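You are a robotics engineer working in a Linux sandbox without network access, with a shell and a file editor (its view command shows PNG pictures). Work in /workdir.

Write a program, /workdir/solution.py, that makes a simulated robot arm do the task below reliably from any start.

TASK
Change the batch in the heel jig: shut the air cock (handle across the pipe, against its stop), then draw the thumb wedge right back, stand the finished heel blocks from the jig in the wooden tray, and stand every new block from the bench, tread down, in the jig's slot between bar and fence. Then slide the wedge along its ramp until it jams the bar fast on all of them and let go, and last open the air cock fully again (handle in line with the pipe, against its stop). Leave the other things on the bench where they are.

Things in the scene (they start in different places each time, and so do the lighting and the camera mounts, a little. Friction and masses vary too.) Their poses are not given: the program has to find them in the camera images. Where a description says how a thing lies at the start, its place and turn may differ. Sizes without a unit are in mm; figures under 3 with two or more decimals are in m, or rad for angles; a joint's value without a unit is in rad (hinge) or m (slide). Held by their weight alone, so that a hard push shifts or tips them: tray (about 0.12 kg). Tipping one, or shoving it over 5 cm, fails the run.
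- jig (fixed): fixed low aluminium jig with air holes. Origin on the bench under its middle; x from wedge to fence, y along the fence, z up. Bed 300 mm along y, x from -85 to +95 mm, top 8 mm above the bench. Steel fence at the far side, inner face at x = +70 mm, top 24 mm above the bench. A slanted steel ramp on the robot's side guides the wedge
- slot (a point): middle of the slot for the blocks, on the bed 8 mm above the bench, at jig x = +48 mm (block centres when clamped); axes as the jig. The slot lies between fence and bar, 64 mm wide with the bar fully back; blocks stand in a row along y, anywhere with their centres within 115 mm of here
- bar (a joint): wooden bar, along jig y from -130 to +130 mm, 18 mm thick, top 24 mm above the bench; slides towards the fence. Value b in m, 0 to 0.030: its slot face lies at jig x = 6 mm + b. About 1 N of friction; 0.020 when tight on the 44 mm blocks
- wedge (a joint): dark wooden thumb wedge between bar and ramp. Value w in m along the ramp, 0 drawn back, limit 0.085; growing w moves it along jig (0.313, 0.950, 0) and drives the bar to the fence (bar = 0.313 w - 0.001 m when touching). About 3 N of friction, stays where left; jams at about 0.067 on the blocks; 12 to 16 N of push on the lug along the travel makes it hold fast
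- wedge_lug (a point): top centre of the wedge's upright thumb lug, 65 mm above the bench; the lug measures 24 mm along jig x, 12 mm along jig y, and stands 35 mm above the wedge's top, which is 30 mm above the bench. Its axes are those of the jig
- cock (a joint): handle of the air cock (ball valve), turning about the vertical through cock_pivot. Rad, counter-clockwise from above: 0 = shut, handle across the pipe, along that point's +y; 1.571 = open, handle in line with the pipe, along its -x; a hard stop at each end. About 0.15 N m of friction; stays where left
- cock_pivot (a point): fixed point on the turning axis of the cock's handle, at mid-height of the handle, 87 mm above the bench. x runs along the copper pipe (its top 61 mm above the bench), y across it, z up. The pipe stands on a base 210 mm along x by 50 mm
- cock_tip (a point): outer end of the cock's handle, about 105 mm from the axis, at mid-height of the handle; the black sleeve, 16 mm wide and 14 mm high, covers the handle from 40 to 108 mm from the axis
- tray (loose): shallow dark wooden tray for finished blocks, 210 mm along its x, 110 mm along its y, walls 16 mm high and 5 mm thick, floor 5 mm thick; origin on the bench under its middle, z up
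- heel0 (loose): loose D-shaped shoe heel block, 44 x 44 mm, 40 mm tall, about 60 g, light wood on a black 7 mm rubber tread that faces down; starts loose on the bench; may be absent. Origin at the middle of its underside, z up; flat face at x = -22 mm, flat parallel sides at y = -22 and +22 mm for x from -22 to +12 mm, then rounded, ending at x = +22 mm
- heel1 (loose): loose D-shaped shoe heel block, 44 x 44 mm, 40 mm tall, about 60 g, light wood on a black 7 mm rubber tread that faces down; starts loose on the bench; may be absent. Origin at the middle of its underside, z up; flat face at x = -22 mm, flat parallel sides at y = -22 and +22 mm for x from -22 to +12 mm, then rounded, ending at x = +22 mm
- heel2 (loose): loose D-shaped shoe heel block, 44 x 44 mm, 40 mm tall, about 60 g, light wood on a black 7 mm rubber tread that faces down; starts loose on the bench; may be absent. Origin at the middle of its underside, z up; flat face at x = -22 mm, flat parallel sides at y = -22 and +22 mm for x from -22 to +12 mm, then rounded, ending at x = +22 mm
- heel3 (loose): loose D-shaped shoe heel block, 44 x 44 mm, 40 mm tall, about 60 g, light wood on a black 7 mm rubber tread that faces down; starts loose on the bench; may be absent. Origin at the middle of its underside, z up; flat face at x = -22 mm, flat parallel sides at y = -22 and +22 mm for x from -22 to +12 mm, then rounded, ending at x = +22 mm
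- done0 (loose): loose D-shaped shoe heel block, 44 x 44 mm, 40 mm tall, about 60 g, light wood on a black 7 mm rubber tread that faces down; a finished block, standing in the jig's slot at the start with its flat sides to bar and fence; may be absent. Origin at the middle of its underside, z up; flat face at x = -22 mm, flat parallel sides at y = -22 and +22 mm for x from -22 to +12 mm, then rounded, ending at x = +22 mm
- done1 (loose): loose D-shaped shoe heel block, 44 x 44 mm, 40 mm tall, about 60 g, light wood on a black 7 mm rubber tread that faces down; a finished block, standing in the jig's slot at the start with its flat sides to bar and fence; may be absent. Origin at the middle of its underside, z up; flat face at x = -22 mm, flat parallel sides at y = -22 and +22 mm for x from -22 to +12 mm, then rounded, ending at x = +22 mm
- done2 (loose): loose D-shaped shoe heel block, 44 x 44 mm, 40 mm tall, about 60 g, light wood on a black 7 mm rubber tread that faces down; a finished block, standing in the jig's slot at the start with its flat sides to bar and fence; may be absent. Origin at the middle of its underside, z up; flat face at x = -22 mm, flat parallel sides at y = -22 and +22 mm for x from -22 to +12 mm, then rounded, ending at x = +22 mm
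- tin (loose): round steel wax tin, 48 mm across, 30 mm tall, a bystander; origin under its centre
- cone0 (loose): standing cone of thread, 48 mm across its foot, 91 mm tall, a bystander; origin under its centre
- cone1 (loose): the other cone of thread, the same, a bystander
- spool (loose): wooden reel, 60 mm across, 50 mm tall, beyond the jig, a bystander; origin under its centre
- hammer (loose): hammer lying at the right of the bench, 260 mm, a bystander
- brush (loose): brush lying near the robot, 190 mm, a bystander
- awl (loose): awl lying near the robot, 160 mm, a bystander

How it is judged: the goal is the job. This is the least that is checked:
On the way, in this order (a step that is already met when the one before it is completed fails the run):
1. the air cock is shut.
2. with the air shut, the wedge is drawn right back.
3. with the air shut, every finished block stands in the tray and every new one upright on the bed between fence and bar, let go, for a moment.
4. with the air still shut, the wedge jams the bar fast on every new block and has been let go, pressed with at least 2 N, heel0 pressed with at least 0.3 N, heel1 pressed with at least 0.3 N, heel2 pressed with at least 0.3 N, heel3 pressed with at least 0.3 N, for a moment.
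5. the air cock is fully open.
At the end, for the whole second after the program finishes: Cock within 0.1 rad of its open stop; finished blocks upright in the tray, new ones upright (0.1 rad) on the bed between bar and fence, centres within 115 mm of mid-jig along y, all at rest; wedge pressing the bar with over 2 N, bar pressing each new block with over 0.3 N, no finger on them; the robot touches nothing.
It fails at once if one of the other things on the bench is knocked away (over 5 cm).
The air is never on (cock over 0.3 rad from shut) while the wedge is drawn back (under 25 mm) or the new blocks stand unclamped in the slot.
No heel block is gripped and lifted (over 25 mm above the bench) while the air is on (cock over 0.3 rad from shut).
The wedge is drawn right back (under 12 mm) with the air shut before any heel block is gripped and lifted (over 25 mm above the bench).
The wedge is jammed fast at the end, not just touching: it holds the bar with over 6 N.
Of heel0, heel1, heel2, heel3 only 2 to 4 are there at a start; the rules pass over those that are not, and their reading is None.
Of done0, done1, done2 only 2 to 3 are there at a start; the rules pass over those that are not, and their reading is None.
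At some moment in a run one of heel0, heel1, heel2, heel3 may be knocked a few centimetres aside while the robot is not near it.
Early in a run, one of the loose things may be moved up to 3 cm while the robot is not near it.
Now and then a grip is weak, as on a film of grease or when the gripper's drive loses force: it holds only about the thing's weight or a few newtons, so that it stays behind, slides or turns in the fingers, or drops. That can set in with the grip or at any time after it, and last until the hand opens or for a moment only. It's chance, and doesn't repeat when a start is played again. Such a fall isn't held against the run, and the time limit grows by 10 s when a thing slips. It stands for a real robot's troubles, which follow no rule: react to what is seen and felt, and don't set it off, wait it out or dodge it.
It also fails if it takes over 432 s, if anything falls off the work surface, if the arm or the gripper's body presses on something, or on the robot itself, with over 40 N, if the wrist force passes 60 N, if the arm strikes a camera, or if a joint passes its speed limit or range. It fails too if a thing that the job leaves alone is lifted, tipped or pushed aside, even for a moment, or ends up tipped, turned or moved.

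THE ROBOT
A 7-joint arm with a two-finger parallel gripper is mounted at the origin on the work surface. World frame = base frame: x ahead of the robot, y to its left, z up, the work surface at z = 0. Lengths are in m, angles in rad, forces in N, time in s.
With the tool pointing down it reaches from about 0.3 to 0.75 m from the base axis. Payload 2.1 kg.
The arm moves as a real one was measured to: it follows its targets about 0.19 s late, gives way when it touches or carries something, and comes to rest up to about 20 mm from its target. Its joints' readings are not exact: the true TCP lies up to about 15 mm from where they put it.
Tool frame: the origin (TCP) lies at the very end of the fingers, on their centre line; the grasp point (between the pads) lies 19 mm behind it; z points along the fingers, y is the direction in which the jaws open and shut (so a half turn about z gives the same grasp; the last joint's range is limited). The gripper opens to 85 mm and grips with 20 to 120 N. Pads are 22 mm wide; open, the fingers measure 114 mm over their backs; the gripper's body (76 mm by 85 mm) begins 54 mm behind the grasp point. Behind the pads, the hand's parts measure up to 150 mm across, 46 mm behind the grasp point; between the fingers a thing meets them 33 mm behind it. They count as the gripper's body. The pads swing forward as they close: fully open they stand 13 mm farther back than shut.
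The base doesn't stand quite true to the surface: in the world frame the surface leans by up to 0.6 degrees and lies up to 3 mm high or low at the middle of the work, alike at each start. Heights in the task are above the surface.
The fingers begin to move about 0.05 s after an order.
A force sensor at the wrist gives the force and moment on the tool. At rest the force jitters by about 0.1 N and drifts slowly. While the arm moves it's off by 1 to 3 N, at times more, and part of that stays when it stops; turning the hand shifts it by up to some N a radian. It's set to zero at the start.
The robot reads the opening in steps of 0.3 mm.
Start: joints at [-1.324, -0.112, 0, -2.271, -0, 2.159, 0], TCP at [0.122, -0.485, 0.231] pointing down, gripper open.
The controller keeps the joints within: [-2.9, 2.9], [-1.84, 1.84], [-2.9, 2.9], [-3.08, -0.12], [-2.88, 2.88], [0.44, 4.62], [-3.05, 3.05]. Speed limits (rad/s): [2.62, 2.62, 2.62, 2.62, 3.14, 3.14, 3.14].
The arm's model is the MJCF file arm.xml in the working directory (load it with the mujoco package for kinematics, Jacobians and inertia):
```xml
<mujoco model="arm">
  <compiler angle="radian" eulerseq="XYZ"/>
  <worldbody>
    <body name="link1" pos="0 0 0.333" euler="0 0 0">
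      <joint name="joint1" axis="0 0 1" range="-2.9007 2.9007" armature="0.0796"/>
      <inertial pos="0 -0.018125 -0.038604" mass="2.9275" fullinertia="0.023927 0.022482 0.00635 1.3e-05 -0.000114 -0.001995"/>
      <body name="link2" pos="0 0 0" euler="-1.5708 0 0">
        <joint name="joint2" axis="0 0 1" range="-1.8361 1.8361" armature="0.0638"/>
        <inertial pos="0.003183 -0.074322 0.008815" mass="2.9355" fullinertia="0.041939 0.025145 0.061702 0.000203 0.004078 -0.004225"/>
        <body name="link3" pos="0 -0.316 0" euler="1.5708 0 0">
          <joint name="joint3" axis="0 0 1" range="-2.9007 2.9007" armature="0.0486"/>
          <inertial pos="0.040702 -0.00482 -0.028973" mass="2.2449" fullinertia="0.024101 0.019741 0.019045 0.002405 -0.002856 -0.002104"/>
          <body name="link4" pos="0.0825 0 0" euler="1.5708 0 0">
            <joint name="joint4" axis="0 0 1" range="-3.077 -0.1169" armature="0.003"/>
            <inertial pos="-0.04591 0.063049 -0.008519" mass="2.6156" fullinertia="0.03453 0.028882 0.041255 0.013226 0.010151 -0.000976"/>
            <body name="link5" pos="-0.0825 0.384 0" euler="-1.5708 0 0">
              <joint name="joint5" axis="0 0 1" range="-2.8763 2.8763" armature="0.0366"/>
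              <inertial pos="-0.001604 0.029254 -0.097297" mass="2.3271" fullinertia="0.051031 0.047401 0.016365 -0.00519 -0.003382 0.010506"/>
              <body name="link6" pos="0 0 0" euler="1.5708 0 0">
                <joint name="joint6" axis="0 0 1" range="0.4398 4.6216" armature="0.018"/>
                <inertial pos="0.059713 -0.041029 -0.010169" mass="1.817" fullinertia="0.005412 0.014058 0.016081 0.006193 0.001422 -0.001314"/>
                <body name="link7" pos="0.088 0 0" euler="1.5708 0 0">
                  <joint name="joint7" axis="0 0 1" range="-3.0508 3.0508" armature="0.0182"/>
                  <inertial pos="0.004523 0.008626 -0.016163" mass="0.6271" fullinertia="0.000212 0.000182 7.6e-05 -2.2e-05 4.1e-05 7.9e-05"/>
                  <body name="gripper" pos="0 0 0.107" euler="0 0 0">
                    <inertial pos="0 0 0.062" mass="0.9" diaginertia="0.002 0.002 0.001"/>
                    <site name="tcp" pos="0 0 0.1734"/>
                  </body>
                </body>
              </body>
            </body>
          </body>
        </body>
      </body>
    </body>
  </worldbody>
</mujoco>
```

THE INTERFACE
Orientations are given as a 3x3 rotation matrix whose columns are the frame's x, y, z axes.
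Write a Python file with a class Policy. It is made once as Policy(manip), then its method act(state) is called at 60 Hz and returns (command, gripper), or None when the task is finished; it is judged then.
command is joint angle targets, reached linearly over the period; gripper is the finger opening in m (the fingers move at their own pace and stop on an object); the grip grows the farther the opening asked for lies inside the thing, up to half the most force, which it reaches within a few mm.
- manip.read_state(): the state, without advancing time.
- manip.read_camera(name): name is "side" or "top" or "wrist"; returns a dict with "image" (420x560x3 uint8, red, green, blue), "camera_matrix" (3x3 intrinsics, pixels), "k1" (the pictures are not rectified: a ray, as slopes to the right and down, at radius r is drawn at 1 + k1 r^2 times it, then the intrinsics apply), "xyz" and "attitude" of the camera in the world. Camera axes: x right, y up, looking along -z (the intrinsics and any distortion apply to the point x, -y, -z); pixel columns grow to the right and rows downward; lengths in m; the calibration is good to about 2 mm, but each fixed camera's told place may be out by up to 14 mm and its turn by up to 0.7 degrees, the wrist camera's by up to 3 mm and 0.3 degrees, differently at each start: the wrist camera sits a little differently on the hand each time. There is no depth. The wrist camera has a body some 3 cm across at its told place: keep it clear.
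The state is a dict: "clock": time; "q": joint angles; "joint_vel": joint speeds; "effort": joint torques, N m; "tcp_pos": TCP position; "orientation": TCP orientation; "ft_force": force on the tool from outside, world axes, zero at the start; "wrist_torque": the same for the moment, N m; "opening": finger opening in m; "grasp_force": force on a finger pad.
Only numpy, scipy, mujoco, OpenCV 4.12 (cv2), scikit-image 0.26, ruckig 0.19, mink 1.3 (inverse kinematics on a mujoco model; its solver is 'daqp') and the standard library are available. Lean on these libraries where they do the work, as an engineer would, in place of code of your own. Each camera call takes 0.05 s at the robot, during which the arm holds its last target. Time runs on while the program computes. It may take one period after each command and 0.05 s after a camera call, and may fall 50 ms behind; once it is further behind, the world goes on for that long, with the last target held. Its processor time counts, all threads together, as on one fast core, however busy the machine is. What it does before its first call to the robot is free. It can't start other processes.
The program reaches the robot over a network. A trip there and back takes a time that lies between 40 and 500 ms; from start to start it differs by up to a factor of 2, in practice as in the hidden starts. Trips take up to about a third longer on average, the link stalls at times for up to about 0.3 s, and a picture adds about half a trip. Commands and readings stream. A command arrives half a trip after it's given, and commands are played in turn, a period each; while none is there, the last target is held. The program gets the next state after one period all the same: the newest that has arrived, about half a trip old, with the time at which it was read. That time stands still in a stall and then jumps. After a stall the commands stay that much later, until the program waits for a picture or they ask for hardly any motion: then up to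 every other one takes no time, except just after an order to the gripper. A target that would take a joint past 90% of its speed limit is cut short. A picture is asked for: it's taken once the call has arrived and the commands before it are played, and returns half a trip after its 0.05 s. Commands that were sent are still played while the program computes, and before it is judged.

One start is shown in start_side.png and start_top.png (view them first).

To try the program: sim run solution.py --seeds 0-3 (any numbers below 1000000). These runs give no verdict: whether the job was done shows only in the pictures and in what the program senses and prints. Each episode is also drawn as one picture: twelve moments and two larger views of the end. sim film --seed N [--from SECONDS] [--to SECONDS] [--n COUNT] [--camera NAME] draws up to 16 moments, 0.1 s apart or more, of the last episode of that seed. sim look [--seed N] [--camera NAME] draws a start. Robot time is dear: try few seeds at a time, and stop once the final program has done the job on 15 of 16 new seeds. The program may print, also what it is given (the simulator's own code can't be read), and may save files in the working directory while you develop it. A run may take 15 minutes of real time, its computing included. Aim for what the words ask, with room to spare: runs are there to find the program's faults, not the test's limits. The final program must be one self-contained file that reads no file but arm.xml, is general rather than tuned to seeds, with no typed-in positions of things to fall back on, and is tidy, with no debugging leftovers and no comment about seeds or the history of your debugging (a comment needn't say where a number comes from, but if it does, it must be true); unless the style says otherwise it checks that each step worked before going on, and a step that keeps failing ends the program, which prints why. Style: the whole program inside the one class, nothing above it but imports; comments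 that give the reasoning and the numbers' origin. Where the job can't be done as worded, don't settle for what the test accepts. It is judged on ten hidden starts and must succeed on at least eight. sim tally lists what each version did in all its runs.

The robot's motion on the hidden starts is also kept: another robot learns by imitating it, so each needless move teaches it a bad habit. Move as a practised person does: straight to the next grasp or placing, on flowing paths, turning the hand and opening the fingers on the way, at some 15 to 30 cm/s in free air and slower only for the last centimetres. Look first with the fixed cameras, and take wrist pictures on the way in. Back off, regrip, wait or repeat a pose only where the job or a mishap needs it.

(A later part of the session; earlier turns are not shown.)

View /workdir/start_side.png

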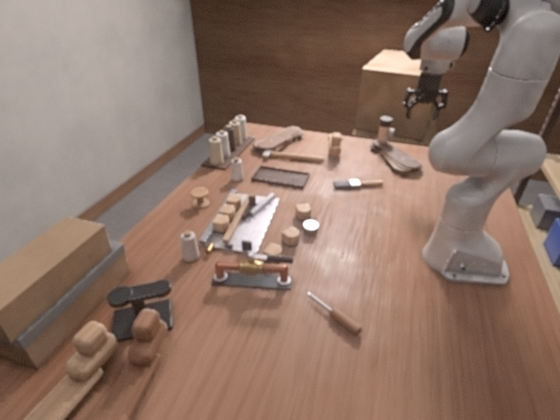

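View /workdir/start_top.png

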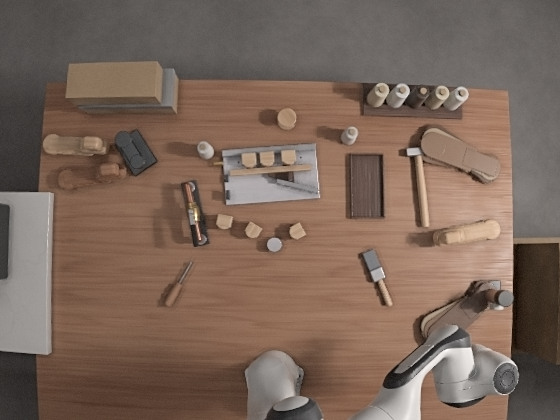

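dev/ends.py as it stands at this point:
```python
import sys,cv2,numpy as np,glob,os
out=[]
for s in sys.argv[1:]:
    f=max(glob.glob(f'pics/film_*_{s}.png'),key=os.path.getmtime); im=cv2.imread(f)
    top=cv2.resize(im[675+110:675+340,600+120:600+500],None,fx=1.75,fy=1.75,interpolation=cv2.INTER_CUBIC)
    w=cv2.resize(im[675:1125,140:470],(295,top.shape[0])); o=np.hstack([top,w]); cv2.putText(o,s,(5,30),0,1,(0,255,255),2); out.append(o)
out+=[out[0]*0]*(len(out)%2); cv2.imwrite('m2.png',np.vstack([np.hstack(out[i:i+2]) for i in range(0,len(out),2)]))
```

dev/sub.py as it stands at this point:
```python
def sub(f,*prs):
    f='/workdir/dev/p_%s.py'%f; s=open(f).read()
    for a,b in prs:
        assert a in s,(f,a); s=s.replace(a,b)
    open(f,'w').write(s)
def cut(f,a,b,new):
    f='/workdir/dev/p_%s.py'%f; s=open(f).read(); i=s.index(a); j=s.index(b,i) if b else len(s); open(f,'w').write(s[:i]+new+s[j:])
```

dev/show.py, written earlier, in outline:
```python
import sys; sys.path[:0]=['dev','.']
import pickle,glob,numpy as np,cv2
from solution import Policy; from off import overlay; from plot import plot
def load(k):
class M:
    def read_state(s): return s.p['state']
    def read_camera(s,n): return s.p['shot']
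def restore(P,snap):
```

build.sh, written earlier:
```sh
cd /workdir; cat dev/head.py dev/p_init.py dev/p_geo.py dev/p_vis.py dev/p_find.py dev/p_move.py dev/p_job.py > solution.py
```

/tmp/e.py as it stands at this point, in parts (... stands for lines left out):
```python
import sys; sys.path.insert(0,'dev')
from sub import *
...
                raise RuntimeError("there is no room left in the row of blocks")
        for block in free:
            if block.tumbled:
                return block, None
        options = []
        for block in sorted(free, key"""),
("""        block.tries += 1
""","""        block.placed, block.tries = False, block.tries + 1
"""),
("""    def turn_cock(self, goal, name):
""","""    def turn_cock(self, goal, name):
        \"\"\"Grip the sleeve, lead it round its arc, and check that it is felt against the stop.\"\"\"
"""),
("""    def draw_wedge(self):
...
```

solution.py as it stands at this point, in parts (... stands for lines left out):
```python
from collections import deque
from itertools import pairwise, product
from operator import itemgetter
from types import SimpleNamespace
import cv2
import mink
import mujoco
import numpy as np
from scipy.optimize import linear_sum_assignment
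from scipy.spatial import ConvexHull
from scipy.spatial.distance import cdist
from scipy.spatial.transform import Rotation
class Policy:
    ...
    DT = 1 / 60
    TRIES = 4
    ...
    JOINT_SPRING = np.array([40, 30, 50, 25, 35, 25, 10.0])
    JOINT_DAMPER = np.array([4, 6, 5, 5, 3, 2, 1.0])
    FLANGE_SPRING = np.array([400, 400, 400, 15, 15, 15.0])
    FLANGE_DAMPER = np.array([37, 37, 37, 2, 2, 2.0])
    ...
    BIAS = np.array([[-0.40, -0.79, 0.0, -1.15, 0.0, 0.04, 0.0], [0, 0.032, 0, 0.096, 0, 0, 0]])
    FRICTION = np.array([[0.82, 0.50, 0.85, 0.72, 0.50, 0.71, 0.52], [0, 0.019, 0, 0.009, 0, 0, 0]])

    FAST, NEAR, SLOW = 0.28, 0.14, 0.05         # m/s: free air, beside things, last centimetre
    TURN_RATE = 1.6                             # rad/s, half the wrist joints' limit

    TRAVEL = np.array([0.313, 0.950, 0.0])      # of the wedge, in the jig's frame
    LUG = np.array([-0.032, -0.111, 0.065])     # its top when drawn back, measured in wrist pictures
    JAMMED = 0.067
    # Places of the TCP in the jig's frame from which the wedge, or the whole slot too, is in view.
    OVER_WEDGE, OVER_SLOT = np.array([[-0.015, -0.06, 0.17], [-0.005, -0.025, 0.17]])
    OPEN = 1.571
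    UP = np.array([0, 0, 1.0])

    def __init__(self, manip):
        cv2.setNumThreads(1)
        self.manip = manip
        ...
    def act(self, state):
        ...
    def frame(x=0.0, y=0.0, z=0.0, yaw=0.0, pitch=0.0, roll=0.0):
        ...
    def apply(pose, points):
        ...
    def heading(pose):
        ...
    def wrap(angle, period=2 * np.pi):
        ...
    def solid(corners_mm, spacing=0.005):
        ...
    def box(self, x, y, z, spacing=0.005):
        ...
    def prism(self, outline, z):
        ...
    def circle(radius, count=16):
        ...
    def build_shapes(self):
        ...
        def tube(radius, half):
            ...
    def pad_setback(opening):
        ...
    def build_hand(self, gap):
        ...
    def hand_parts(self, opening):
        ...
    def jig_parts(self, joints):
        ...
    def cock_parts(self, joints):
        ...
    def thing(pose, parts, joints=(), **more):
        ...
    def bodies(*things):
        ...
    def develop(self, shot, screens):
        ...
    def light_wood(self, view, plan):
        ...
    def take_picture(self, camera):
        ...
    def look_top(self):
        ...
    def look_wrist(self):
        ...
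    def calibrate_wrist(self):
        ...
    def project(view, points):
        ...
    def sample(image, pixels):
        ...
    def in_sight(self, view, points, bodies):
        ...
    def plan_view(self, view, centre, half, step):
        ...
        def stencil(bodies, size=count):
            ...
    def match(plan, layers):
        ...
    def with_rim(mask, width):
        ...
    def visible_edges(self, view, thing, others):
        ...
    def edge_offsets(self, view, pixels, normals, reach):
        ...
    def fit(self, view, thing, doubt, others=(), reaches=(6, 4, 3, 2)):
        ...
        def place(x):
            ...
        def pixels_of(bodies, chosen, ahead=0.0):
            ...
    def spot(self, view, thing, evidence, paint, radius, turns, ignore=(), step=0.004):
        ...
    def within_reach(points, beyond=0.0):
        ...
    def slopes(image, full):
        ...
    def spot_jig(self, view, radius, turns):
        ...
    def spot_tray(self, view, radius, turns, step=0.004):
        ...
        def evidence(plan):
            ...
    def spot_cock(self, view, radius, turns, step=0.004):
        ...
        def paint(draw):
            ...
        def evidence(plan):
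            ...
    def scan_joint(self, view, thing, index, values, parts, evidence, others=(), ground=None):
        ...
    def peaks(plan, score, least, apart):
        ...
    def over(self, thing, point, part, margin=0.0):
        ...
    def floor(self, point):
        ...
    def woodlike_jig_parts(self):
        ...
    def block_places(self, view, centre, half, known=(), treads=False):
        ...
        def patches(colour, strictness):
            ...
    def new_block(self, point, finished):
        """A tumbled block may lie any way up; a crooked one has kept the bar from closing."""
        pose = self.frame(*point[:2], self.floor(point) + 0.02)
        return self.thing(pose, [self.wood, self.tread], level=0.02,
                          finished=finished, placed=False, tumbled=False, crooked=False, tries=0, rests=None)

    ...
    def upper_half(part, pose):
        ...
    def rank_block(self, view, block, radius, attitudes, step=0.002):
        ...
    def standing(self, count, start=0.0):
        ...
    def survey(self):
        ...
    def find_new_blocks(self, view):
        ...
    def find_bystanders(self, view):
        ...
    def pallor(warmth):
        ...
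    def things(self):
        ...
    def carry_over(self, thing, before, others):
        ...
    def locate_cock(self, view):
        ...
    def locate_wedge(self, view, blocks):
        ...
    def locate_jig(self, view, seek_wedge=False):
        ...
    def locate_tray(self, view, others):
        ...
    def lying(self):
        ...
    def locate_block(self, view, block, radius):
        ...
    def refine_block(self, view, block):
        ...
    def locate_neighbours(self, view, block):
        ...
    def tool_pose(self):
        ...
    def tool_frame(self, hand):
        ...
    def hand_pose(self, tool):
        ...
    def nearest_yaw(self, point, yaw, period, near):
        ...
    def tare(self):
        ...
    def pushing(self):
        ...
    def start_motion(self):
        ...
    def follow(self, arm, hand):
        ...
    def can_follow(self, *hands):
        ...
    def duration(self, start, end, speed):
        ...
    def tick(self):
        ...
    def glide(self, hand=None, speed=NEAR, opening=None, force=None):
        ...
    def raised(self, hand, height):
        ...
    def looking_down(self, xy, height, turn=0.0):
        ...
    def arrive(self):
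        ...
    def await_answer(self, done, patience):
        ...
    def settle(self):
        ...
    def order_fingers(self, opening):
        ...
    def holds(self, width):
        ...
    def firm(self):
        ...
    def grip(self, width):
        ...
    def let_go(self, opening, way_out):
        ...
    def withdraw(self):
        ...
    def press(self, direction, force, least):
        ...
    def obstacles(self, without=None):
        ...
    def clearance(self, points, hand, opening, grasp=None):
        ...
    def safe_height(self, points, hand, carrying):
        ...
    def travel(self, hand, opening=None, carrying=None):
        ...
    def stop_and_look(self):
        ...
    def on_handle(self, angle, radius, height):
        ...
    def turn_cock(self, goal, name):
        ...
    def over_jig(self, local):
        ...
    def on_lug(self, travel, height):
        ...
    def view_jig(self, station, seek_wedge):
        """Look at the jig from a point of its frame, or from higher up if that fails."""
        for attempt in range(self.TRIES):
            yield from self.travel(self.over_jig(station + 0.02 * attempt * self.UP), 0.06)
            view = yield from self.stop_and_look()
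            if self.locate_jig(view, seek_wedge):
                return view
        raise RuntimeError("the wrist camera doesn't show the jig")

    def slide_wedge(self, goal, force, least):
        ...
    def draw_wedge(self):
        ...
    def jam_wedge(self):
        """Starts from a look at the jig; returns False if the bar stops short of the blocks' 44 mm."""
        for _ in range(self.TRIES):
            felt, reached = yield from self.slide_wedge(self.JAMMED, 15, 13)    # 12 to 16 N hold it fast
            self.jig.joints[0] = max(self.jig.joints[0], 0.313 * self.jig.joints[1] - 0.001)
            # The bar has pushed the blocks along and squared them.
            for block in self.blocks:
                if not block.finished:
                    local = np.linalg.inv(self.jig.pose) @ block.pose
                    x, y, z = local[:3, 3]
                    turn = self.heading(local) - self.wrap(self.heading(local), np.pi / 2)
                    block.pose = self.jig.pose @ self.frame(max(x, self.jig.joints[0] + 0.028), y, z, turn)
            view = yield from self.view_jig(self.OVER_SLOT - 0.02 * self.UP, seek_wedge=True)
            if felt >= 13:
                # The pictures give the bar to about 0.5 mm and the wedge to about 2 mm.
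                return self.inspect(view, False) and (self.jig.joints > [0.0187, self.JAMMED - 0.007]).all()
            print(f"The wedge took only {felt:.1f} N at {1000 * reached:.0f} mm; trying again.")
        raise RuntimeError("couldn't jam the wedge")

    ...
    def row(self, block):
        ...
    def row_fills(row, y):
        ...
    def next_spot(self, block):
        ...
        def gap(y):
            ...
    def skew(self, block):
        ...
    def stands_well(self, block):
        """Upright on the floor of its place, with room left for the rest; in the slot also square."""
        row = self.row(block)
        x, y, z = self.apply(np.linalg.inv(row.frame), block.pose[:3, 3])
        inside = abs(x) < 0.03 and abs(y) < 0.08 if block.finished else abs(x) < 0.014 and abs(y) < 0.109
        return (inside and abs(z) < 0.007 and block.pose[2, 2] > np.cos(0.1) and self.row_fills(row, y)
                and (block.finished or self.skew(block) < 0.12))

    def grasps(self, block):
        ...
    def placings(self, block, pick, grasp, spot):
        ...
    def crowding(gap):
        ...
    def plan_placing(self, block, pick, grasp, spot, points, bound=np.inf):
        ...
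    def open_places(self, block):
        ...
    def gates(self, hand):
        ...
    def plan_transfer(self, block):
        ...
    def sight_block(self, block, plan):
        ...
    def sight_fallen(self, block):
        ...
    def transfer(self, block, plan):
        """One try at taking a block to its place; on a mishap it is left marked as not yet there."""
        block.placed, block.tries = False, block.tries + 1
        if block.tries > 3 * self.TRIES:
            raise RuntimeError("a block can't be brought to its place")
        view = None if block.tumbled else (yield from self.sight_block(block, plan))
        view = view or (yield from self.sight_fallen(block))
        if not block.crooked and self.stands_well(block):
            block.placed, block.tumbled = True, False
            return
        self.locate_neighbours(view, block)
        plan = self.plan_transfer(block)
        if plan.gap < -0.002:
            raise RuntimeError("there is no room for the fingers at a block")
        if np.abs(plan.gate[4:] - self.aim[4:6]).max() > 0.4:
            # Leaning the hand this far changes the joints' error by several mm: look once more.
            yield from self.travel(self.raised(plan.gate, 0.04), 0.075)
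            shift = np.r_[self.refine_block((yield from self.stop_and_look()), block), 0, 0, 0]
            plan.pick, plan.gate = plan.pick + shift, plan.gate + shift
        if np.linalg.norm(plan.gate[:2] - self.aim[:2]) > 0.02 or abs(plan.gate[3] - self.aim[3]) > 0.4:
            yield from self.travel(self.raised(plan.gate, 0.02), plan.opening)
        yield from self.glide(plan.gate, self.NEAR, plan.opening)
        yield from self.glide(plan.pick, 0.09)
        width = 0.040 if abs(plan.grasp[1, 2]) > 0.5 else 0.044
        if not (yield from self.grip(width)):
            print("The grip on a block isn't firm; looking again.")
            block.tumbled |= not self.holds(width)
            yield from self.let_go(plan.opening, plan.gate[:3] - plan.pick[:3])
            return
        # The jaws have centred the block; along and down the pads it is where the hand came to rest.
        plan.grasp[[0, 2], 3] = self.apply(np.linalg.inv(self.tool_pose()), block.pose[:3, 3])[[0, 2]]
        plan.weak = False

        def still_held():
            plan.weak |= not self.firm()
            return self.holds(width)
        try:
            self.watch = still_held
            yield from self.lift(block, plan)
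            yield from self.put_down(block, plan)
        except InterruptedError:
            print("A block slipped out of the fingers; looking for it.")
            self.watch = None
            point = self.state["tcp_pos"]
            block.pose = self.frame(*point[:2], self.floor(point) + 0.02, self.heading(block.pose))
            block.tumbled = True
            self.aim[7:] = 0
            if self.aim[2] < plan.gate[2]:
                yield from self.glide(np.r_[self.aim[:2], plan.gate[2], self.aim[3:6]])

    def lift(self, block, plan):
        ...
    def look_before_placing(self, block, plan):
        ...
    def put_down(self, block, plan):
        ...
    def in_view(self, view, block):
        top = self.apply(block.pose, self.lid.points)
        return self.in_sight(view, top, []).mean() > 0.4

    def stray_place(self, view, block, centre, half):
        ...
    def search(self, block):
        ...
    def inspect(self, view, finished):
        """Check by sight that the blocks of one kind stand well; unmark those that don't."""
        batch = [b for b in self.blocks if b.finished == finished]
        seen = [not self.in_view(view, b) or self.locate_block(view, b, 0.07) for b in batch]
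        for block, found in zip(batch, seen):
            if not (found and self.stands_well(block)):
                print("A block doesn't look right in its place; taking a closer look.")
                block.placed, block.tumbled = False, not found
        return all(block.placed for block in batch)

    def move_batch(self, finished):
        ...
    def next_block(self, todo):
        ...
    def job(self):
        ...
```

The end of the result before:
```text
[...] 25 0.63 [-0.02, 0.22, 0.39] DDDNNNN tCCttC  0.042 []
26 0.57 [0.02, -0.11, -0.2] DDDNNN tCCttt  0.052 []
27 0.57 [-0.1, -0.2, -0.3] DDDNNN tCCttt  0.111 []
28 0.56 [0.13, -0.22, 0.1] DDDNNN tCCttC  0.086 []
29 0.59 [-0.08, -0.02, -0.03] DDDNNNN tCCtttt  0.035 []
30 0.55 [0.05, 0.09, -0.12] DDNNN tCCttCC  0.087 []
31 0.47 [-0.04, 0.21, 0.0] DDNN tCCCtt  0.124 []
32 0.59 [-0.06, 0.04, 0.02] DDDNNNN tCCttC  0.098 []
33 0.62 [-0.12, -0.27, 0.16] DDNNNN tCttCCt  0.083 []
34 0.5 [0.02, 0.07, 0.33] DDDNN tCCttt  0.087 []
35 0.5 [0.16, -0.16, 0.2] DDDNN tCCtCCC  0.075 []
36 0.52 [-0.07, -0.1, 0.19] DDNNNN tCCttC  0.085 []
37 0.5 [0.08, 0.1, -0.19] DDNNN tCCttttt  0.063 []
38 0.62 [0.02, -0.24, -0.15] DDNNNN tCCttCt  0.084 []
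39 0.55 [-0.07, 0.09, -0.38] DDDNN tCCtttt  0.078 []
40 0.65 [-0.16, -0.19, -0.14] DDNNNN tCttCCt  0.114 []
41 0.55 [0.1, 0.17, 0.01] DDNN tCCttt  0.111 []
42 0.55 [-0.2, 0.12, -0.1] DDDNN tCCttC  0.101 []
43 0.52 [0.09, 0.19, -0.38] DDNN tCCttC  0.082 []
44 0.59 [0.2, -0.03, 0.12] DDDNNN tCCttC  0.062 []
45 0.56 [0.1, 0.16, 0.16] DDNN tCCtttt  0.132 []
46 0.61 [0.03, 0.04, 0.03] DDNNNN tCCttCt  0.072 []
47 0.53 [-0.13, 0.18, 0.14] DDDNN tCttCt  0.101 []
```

```bash
cd /workdir && md5sum solution.py && sim run solution.py --seeds 100-103 && python dev/ends.py 100 101 102 103
```

View /workdir/m2.png

```text
07da7e72d04c2ecacee67657d4808686  solution.py
seed 100: ran (74.25 s, 1.94 s of it while the program computed)
  peaks (forces smoothed over 0.04 s; joint_speed as a share of its limit): {'wrist_N': 15.18, 'joint_speed': 0.51}
  printed:
    Batch changed in 73 s.
seed 101: ran (76.8 s, 1.83 s of it while the program computed)
  peaks (forces smoothed over 0.04 s; joint_speed as a share of its limit): {'wrist_N': 14.4, 'joint_speed': 0.55}
  printed:
    Batch changed in 75 s.
seed 102: ran (156.97 s, 14.42 s of it while the program computed)
  peaks (forces smoothed over 0.04 s; joint_speed as a share of its limit): {'wrist_N': 15.22, 'joint_speed': 0.54}
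  printed:
    A block doesn't look right in its place; taking a closer look.
    The bar stopped short: a block stands askew. Setting it straight.
    A block doesn't look right in its place; taking a closer look.
    A block doesn't look right in its place; taking a closer look.
    The bar stopped short: a block stands askew. Setting it straight.
    A block doesn't look right in its place; taking a closer look.
    A block doesn't look right in its place; taking a closer look.
    A block doesn't look right in its place; taking a closer look.
    A block doesn't look right in its place; taking a closer look.
    The bar stopped short: a block stands askew. Setting it straight.
    A block doesn't look right in its place; taking a closer look.
    A block doesn't look right in its place; taking a closer look.
    A block doesn't look right in its place; taking a closer look.
    A block doesn't look right in its place; taking a closer look.
    Stopped at 155 s: the blocks don't stand where they should
seed 103: ran (75.07 s, 2.49 s of it while the program computed)
  peaks (forces smoothed over 0.04 s; joint_speed as a share of its limit): {'wrist_N': 14.17, 'joint_speed': 0.53}
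  printed:
    A block slipped out of the fingers; looking for it.
    Batch changed in 74 s.
seed 100 drawn, picture: /workdir/pics/film_29_100.png
seed 101 drawn, picture: /workdir/pics/film_29_101.png
seed 102 drawn, picture: /workdir/pics/film_29_102.png
seed 103 drawn, picture: /workdir/pics/film_29_103.png
4 run
```

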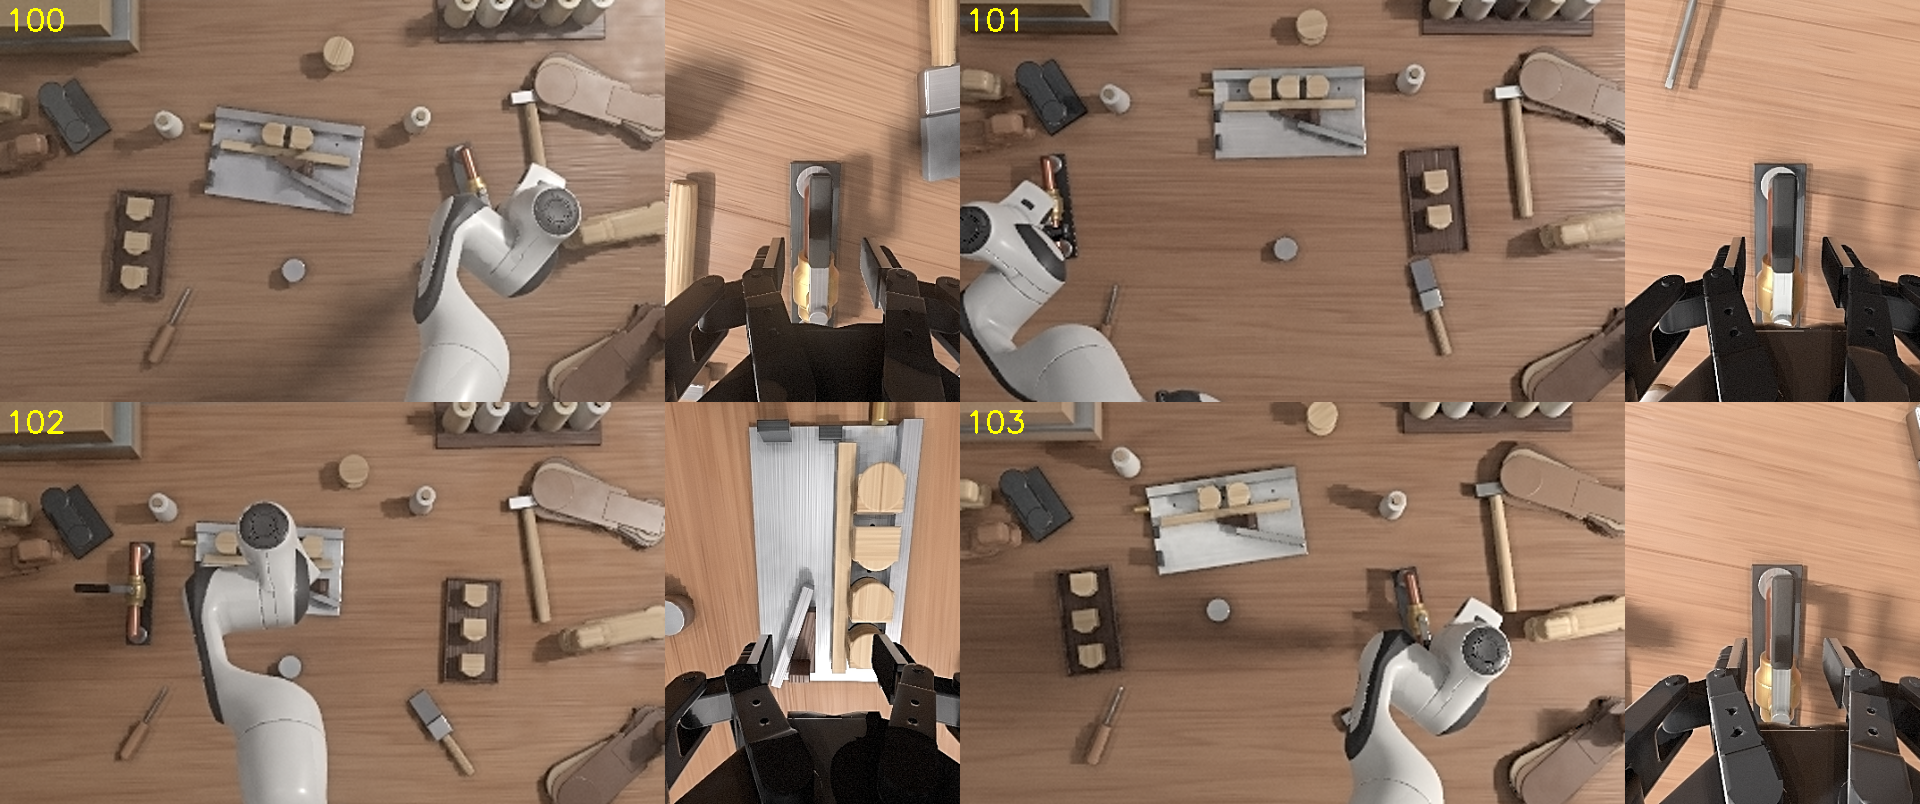

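```bash
cd /workdir && cat > /tmp/e.py <<'E'
import sys; sys.path.insert(0,'dev')
from sub import *
sub('init',("[-0.005, -0.025, 0.17]","[0.01, -0.025, 0.17]"))
sub('job',("""            yield from self.travel(self.over_jig(station + 0.02 * attempt * self.UP), 0.06)
""","""            # The fingers are wide open, as the slot's near end is seen between them.
            yield from self.travel(self.over_jig(station + 0.02 * attempt * self.UP), 0.085)
"""),
("""            block.placed, block.tumbled = True, False
            return
""","""            block.placed, block.confirmed, block.tumbled = True, True, False
            return
"""),
("block.placed, block.tries = False, block.tries + 1","block.placed, block.confirmed, block.tries = False, False, block.tries + 1"),
("""            if not (found and self.stands_well(block)):
""","""            if not ((found or block.confirmed) and self.stands_well(block)):
"""),
("return self.in_sight(view, top, []).mean() > 0.4","return self.in_sight(view, top, []).mean() > 0.6"))
sub('find',('''        """A tumbled block may lie any way up; a crooked one has kept the bar from closing."""
''','''        """A block's flags: confirmed in its place by a close look, tumbled (it may lie any way up),
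        crooked (it has kept the bar from closing)."""
'''),
("""        return self.thing(pose, [self.wood, self.tread], level=0.02,
                          finished=finished, placed=False, tumbled=False, crooked=False, tries=0, rests=None)""",
"""        return self.thing(pose, [self.wood, self.tread], level=0.02, finished=finished, placed=False,
                          confirmed=False, tumbled=False, crooked=False, tries=0, rests=None)"""))
E
python /tmp/e.py && sh dev/build.sh; python - <<'E'
import sys; sys.path[:0]=['dev','.']
from show import *; import glob
P=Policy(M())
log,pics,ev,by=load('263971'); p=pics[3]; v=setup(P,p,'after',by); T=P.tool_pose()
for x,y,z,o in ((-.005,-.025,.17,.06),(-.005,-.025,.15,.06),(.01,-.025,.17,.085),(.01,-.025,.15,.085)):
    N=P.tool_frame(P.over_jig([x,y,z])); D=N@np.linalg.inv(T); w=setup(P,p,'after',by); w.pose=D@w.pose; w.screens=[(a,N) for a in P.hand_parts(o)[:-2]+[P.palm]]
    vis=lambda pose,part:round(float(P.in_sight(w,P.apply(pose,part.points),[]).mean()),1)
    print(x,y,z,o,[vis(P.jig.pose@P.frame(.048,k/1000,.028),P.lid) for k in (-135,-115,-85,85,115,135)],'lug',[vis(P.jig.pose@P.frame(*P.TRAVEL*k),P.lug) for k in (0,.067)])
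E
sim run dev/dbg.py --seeds 102
```

```text
-0.005 -0.025 0.17 0.06 [1.0, 0.8, 0.8, 1.0, 1.0, 0.5] lug [1.0, 1.0]
-0.005 -0.025 0.15 0.06 [1.0, 0.8, 0.7, 1.0, 0.7, 0.5] lug [1.0, 1.0]
0.01 -0.025 0.17 0.085 [1.0, 1.0, 1.0, 1.0, 1.0, 0.5] lug [1.0, 1.0]
0.01 -0.025 0.15 0.085 [1.0, 1.0, 1.0, 1.0, 0.7, 0.5] lug [1.0, 1.0]
seed 102: ran (95.47 s, 3.58 s of it while the program computed)
  peaks (forces smoothed over 0.04 s; joint_speed as a share of its limit): {'wrist_N': 15.34, 'joint_speed': 0.54}
  printed:
    Batch changed in 94 s.
    data/run_17992271281.pkl trip 0.34 wc [ 1.  -0.7 -1.2]
seed 102 drawn, picture: /workdir/pics/film_30_102.png
1 run
```

```bash
cd /workdir && python dev/show.py 271281 p; python dev/show.py 271281 ef | awk '$2>=17 && $3=="fit" && $6>0.55' | cut -c1-120; python dev/show.py 271281 e | grep -E "PRESS|WEDGE" | cut -c1-120
```

View /workdir/m0.png

```text
85.2 17 fit 2 6 0.84 [598.2, 67.0, 2.3] -0.068 1.0 [0.0201, 0.0669]
85.2 17 fit 2 6 0.85 [598.2, 67.0, 2.3] -0.068 1.0 [0.0201, 0.0672]
85.2 17 fit 0 2 0.78 [643.0, 34.1, 31.9] 1.528 1.0 []
85.2 17 fit 0 2 0.67 [642.9, 33.2, 31.0] -0.031 1.0 []
85.2 17 fit 0 2 0.74 [647.4, 90.4, 30.9] -1.638 1.0 []
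85.2 17 fit 0 2 0.57 [645.7, 92.8, 30.4] -3.075 1.0 []
85.2 17 fit 0 2 0.6 [646.3, 90.3, 30.5] -0.079 1.0 []
85.2 17 fit 0 2 0.62 [636.0, -21.7, 32.2] 1.558 1.0 []
85.2 17 fit 0 2 0.72 [639.2, -22.5, 32.2] -0.054 1.0 []
85.2 17 fit 0 2 0.61 [634.7, -22.6, 32.1] -1.641 1.0 []
85.2 17 fit 0 2 0.81 [651.2, 148.1, 30.0] 1.508 1.0 []
85.2 17 fit 0 2 0.74 [650.7, 148.2, 30.2] -0.05 1.0 []
85.2 17 fit 0 2 0.61 [651.2, 147.5, 30.2] -1.604 1.0 []
85.2 17 fit 0 2 0.63 [650.3, 148.2, 30.3] 3.072 1.0 []
87.62 18 fit 1 6 0.63 [559.4, 328.8, -4.6] -0.049 1.0 [0.0105]
10.03 2 PRESS 6 9.2 ([-5.1, -4.6, 1.4], [0.007, -0.008, -0.01]) [9.4, 3.1, -1.6]
16.7 3 PRESS 8 7.1 ([-2.3, 0.1, 1.1], [-0.003, 0.003, -0.003]) [-1.8, -6.9, -0.6]
17.12 3 WEDGE [7.0627, -0.0008]
25.32 5 PRESS 2.5 3.1 ([-1.5, 2.1, -2.3], [-0.001, 0.004, -0.002]) [1.4, -0.6, -3.1]
33.8 6 PRESS 2.5 3.8 ([-0.2, 0.8, 0.8], [-0.0, 0.002, -0.001]) [1.5, -1.3, -3.8]
42.55 7 PRESS 2.5 3.5 ([-0.3, 0.2, 1.0], [-0.0, 0.001, -0.001]) [1.2, -0.9, -3.5]
51.12 9 PRESS 2.5 3.7 ([-0.4, 0.1, 3.6], [-0.003, 0.002, -0.003]) [1.0, 0.6, -3.7]
60.15 11 PRESS 2.5 4.6 ([-1.0, -0.2, 1.6], [-0.001, 0.0, -0.003]) [1.1, 0.3, -4.6]
68.34 13 PRESS 2.5 2.7 ([-1.6, 0.4, -1.4], [-0.001, 0.001, -0.004]) [1.0, 0.2, -2.7]
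76.73 15 PRESS 2.5 4.5 ([-1.1, -0.0, 1.7], [-0.002, 0.002, -0.003]) [1.6, 1.2, -4.5]
83.26 16 PRESS 15 15.2 ([-1.7, -0.5, 1.6], [-0.003, -0.001, -0.002]) [7.1, 13.5, -1.8]
83.66 16 WEDGE [15.1835, 0.0659]
92.13 18 PRESS 6 9.7 ([2.6, 5.1, -1.2], [-0.002, -0.01, 0.006]) [-0.5, -9.7, 1.5]
```

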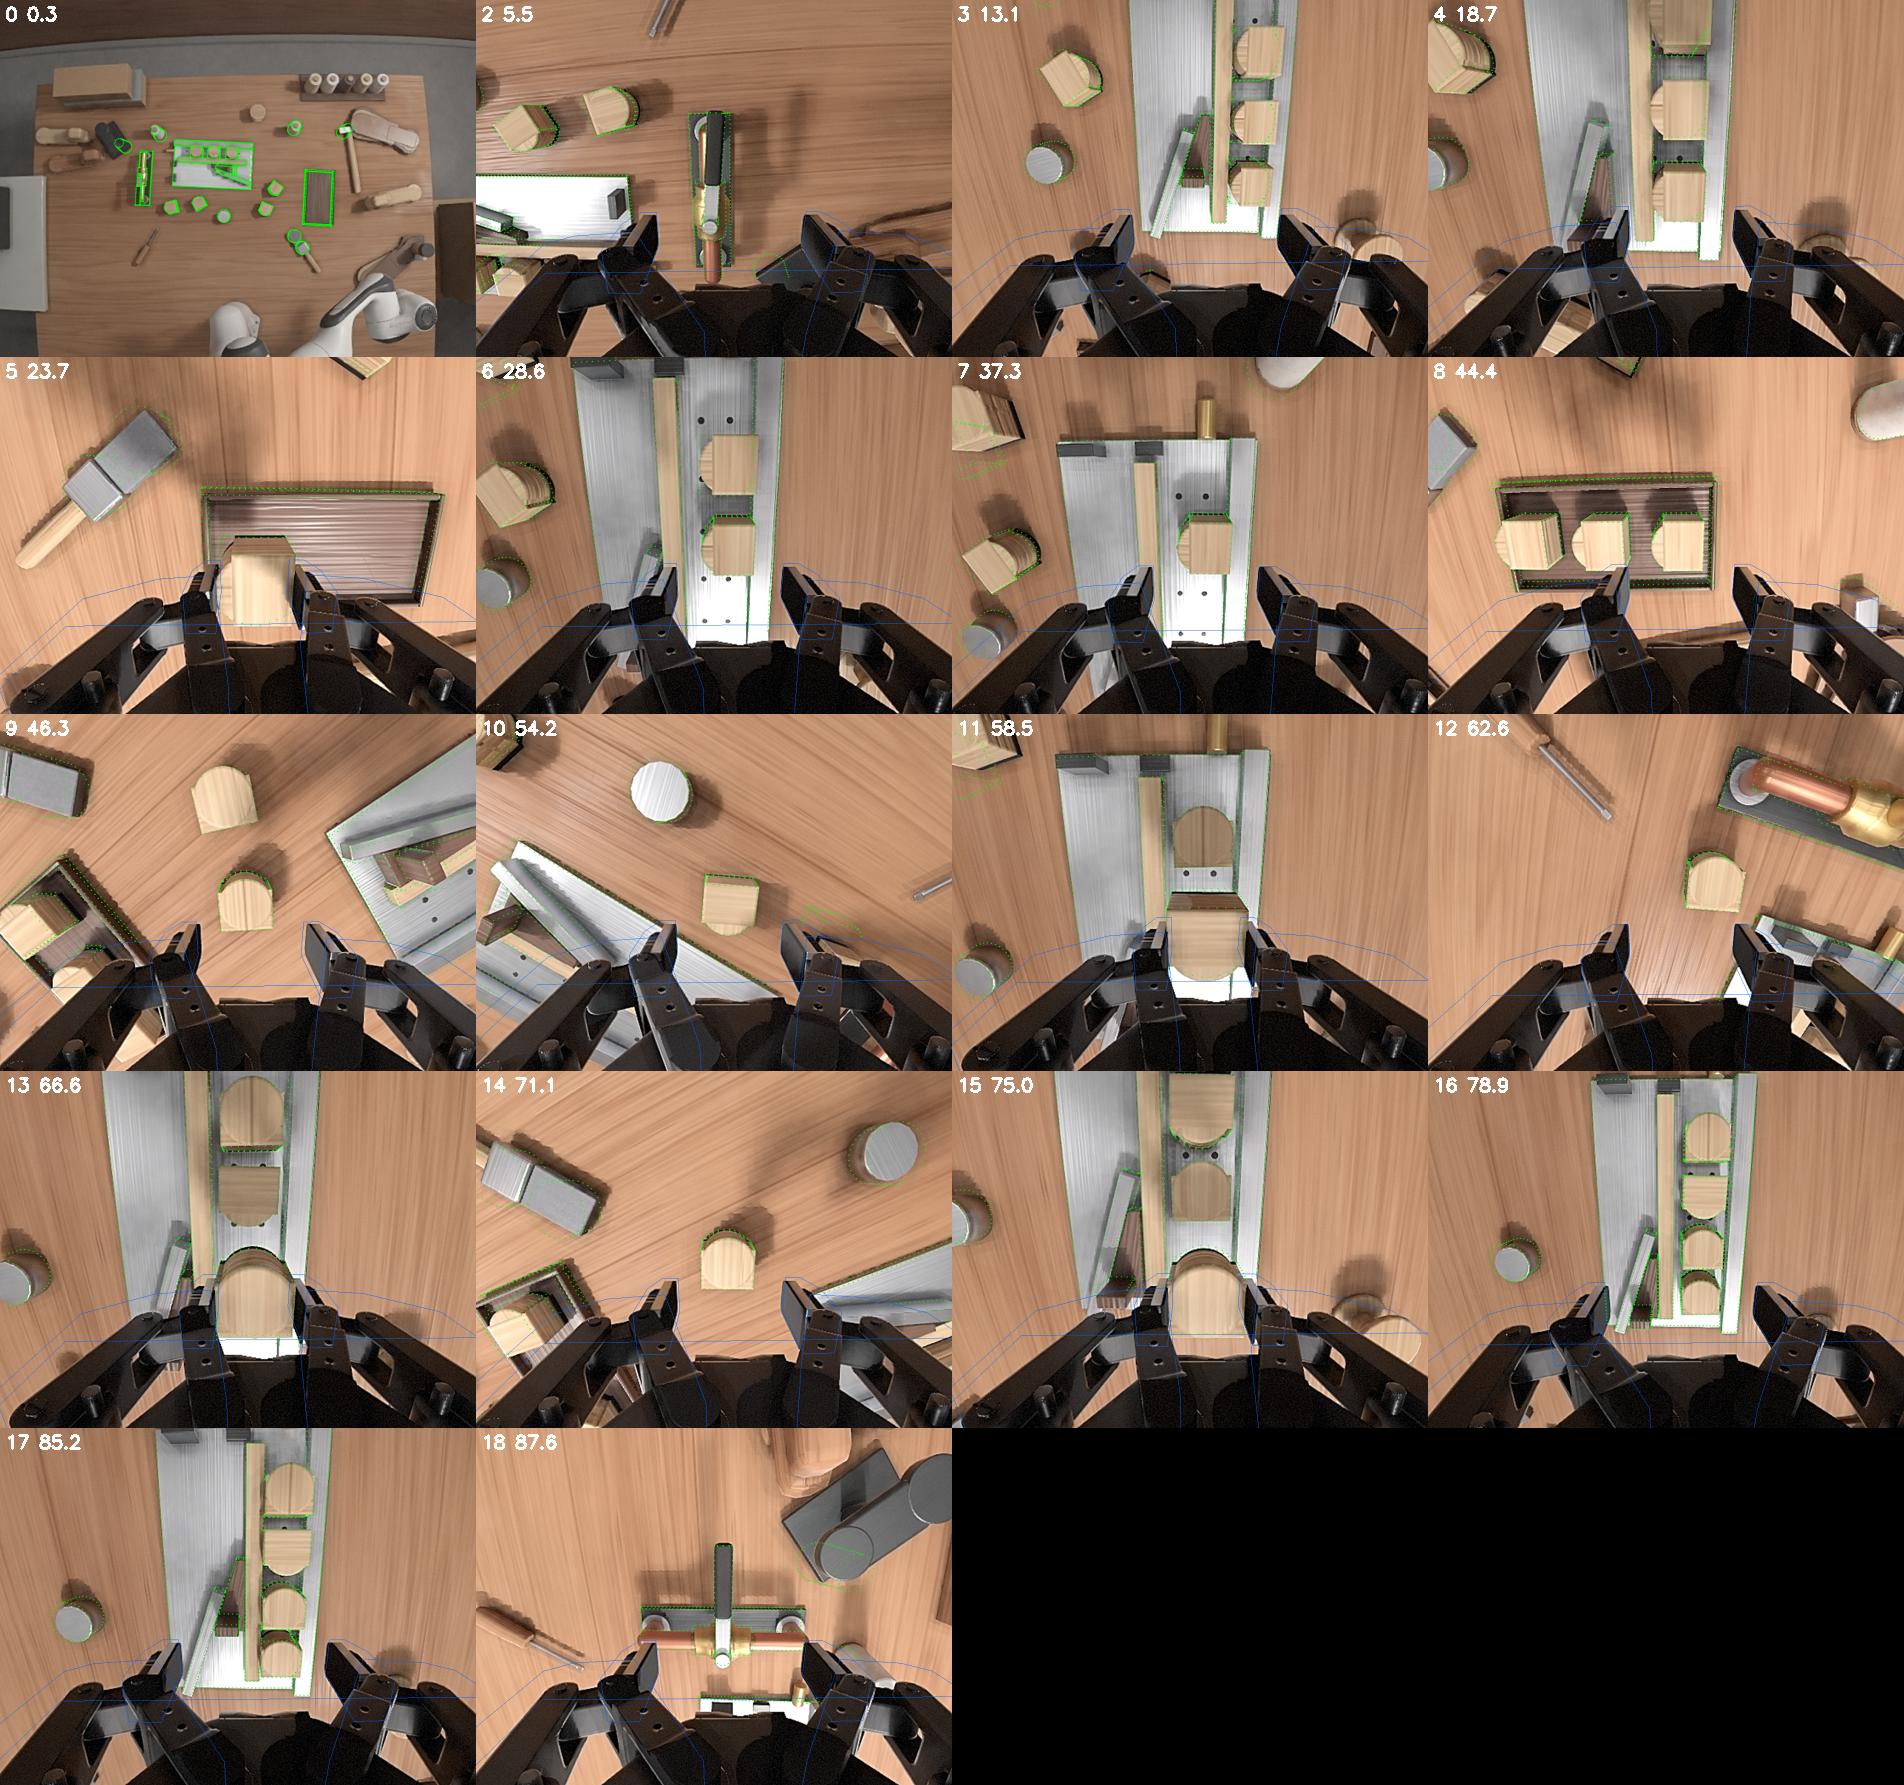

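```bash
cd /workdir && cat > /tmp/e.py <<'E'
import sys; sys.path.insert(0,'dev')
from sub import *
sub('init',("""    JAMMED = 0.067
""","""    JAMMED = 0.067
    CLOSED = 0.0187                             # the bar's 0.020, less twice the pictures' scatter
"""))
sub('job',("""                # The pictures give the bar to about 0.5 mm and the wedge to about 2 mm.
                return self.inspect(view, False) and (self.jig.joints > [0.0187, self.JAMMED - 0.007]).all()
""","""                bar, wedge = self.jig.joints
                return self.inspect(view, False) and bar > self.CLOSED and wedge > self.JAMMED - 0.007
"""),
("""        return (inside and abs(z) < 0.007 and block.pose[2, 2] > np.cos(0.1) and self.row_fills(row, y)
                and (block.finished or self.skew(block) < 0.12))
""","""        # The closing bar squares a block that is a little askew, and once closed proves that it has.
        square = block.finished or self.skew(block) < 0.12 or self.jig.joints[0] > self.CLOSED
        upright = abs(z) < 0.007 and block.pose[2, 2] > np.cos(0.1)
        return inside and upright and square and self.row_fills(row, y)
"""))
sub('init',("# the bar's 0.020, less twice the pictures' scatter","# the bar's 0.020; pictures gave 0.0197 to 0.0207"))
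E
python /tmp/e.py && sh dev/build.sh; awk 'length>110{print FNR": "$0}' solution.py; md5sum solution.py; sim run solution.py --seeds 104-107 && python dev/ends.py 104 105 106 107
```

View /workdir/m2.png

```text
e20c66f44bbf8df066510bf69ed350ef  solution.py
seed 104: ran (94.22 s, 5.05 s of it while the program computed)
  peaks (forces smoothed over 0.04 s; joint_speed as a share of its limit): {'wrist_N': 27.03, 'joint_speed': 0.55}
  printed:
    The wedge stopped 77 mm from its end (0.0 N); trying again.
    A block doesn't look right in its place; taking a closer look.
    A block doesn't look right in its place; taking a closer look.
    Batch changed in 93 s.
seed 105: ran (74.01 s, 1.9 s of it while the program computed)
  peaks (forces smoothed over 0.04 s; joint_speed as a share of its limit): {'wrist_N': 14.05, 'joint_speed': 0.44}
  printed:
    Batch changed in 72 s.
seed 106: ran (96.38 s, 6.55 s of it while the program computed)
  peaks (forces smoothed over 0.04 s; joint_speed as a share of its limit): {'wrist_N': 11.9, 'joint_speed': 0.54}
  printed:
    A block doesn't look right in its place; taking a closer look.
    A block doesn't look right in its place; taking a closer look.
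    Stopped at 94 s: a block is nowhere to be seen
seed 107: ran (33.22 s, 0.83 s of it while the program computed)
  peaks (forces smoothed over 0.04 s; joint_speed as a share of its limit): {'wrist_N': 14.58, 'joint_speed': 0.51}
  printed:
    The wedge stopped 9 mm from its end (11.8 N); trying again.
    The wedge stopped 13 mm from its end (13.1 N); trying again.
    The wedge stopped 14 mm from its end (13.9 N); trying again.
    The wedge stopped 13 mm from its end (13.2 N); trying again.
    Stopped at 32 s: couldn't draw the wedge back
seed 104 drawn, picture: /workdir/pics/film_34_104.png
seed 105 drawn, picture: /workdir/pics/film_34_105.png
seed 106 drawn, picture: /workdir/pics/film_34_106.png
seed 107 drawn, picture: /workdir/pics/film_34_107.png
4 run
```

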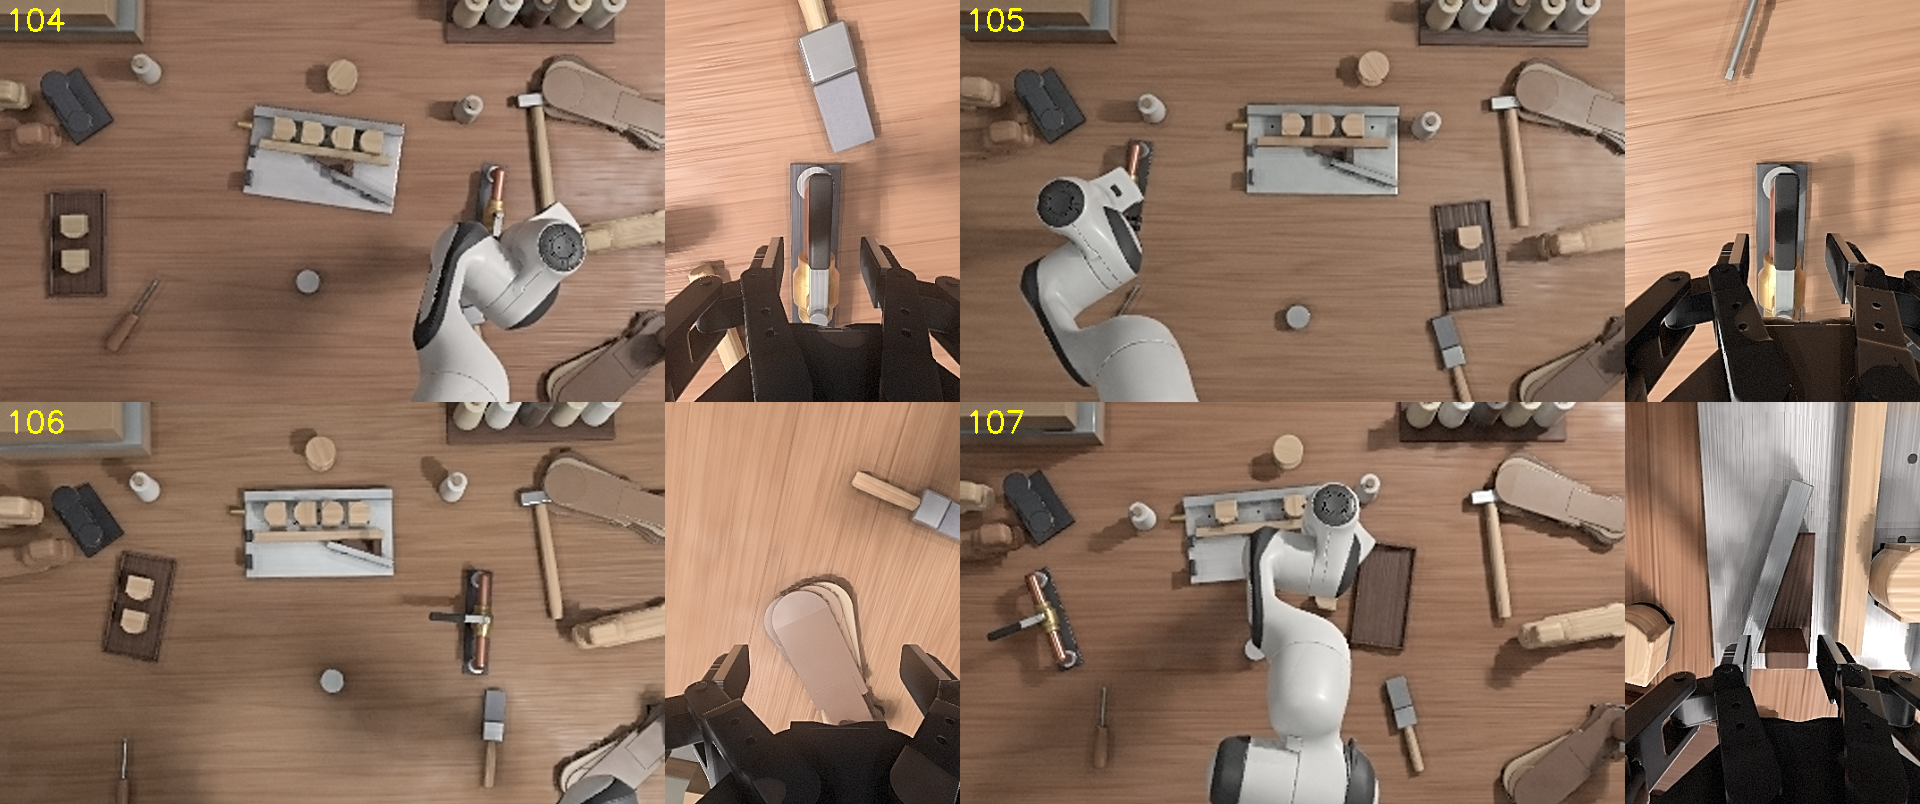

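```bash
cd /workdir && sim run dev/dbg.py --seeds 104,106,107
```

```text
seed 104: ran (91.46 s, 4.88 s of it while the program computed)
  peaks (forces smoothed over 0.04 s; joint_speed as a share of its limit): {'wrist_N': 26.89, 'joint_speed': 0.54}
  printed:
    The wedge stopped 77 mm from its end (0.0 N); trying again.
    A block doesn't look right in its place; taking a closer look.
    Batch changed in 90 s.
    data/run_17992274737.pkl trip 0.25 wc [-1.6 -1.   1.3]
seed 106: ran (83.32 s, 5.59 s of it while the program computed)
  peaks (forces smoothed over 0.04 s; joint_speed as a share of its limit): {'wrist_N': 12.11, 'joint_speed': 0.54}
  printed:
    A block doesn't look right in its place; taking a closer look.
    A block doesn't look right in its place; taking a closer look.
    Stopped at 81 s: a block is nowhere to be seen
    data/run_17992274763.pkl trip 0.34 wc [-0.   0.   1.7]
seed 107: ran (33.24 s, 0.82 s of it while the program computed)
  peaks (forces smoothed over 0.04 s; joint_speed as a share of its limit): {'wrist_N': 14.46, 'joint_speed': 0.51}
  printed:
    The wedge stopped 9 mm from its end (11.8 N); trying again.
    The wedge stopped 13 mm from its end (12.7 N); trying again.
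    The wedge stopped 13 mm from its end (13.7 N); trying again.
    The wedge stopped 14 mm from its end (13.9 N); trying again.
    Stopped at 32 s: couldn't draw the wedge back
    data/run_17992274732.pkl trip 0.27 wc [-0.2  0.5 -0.1]
seed 104 drawn, picture: /workdir/pics/film_37_104.png
seed 106 drawn, picture: /workdir/pics/film_37_106.png
seed 107 drawn, picture: /workdir/pics/film_37_107.png
3 run
```

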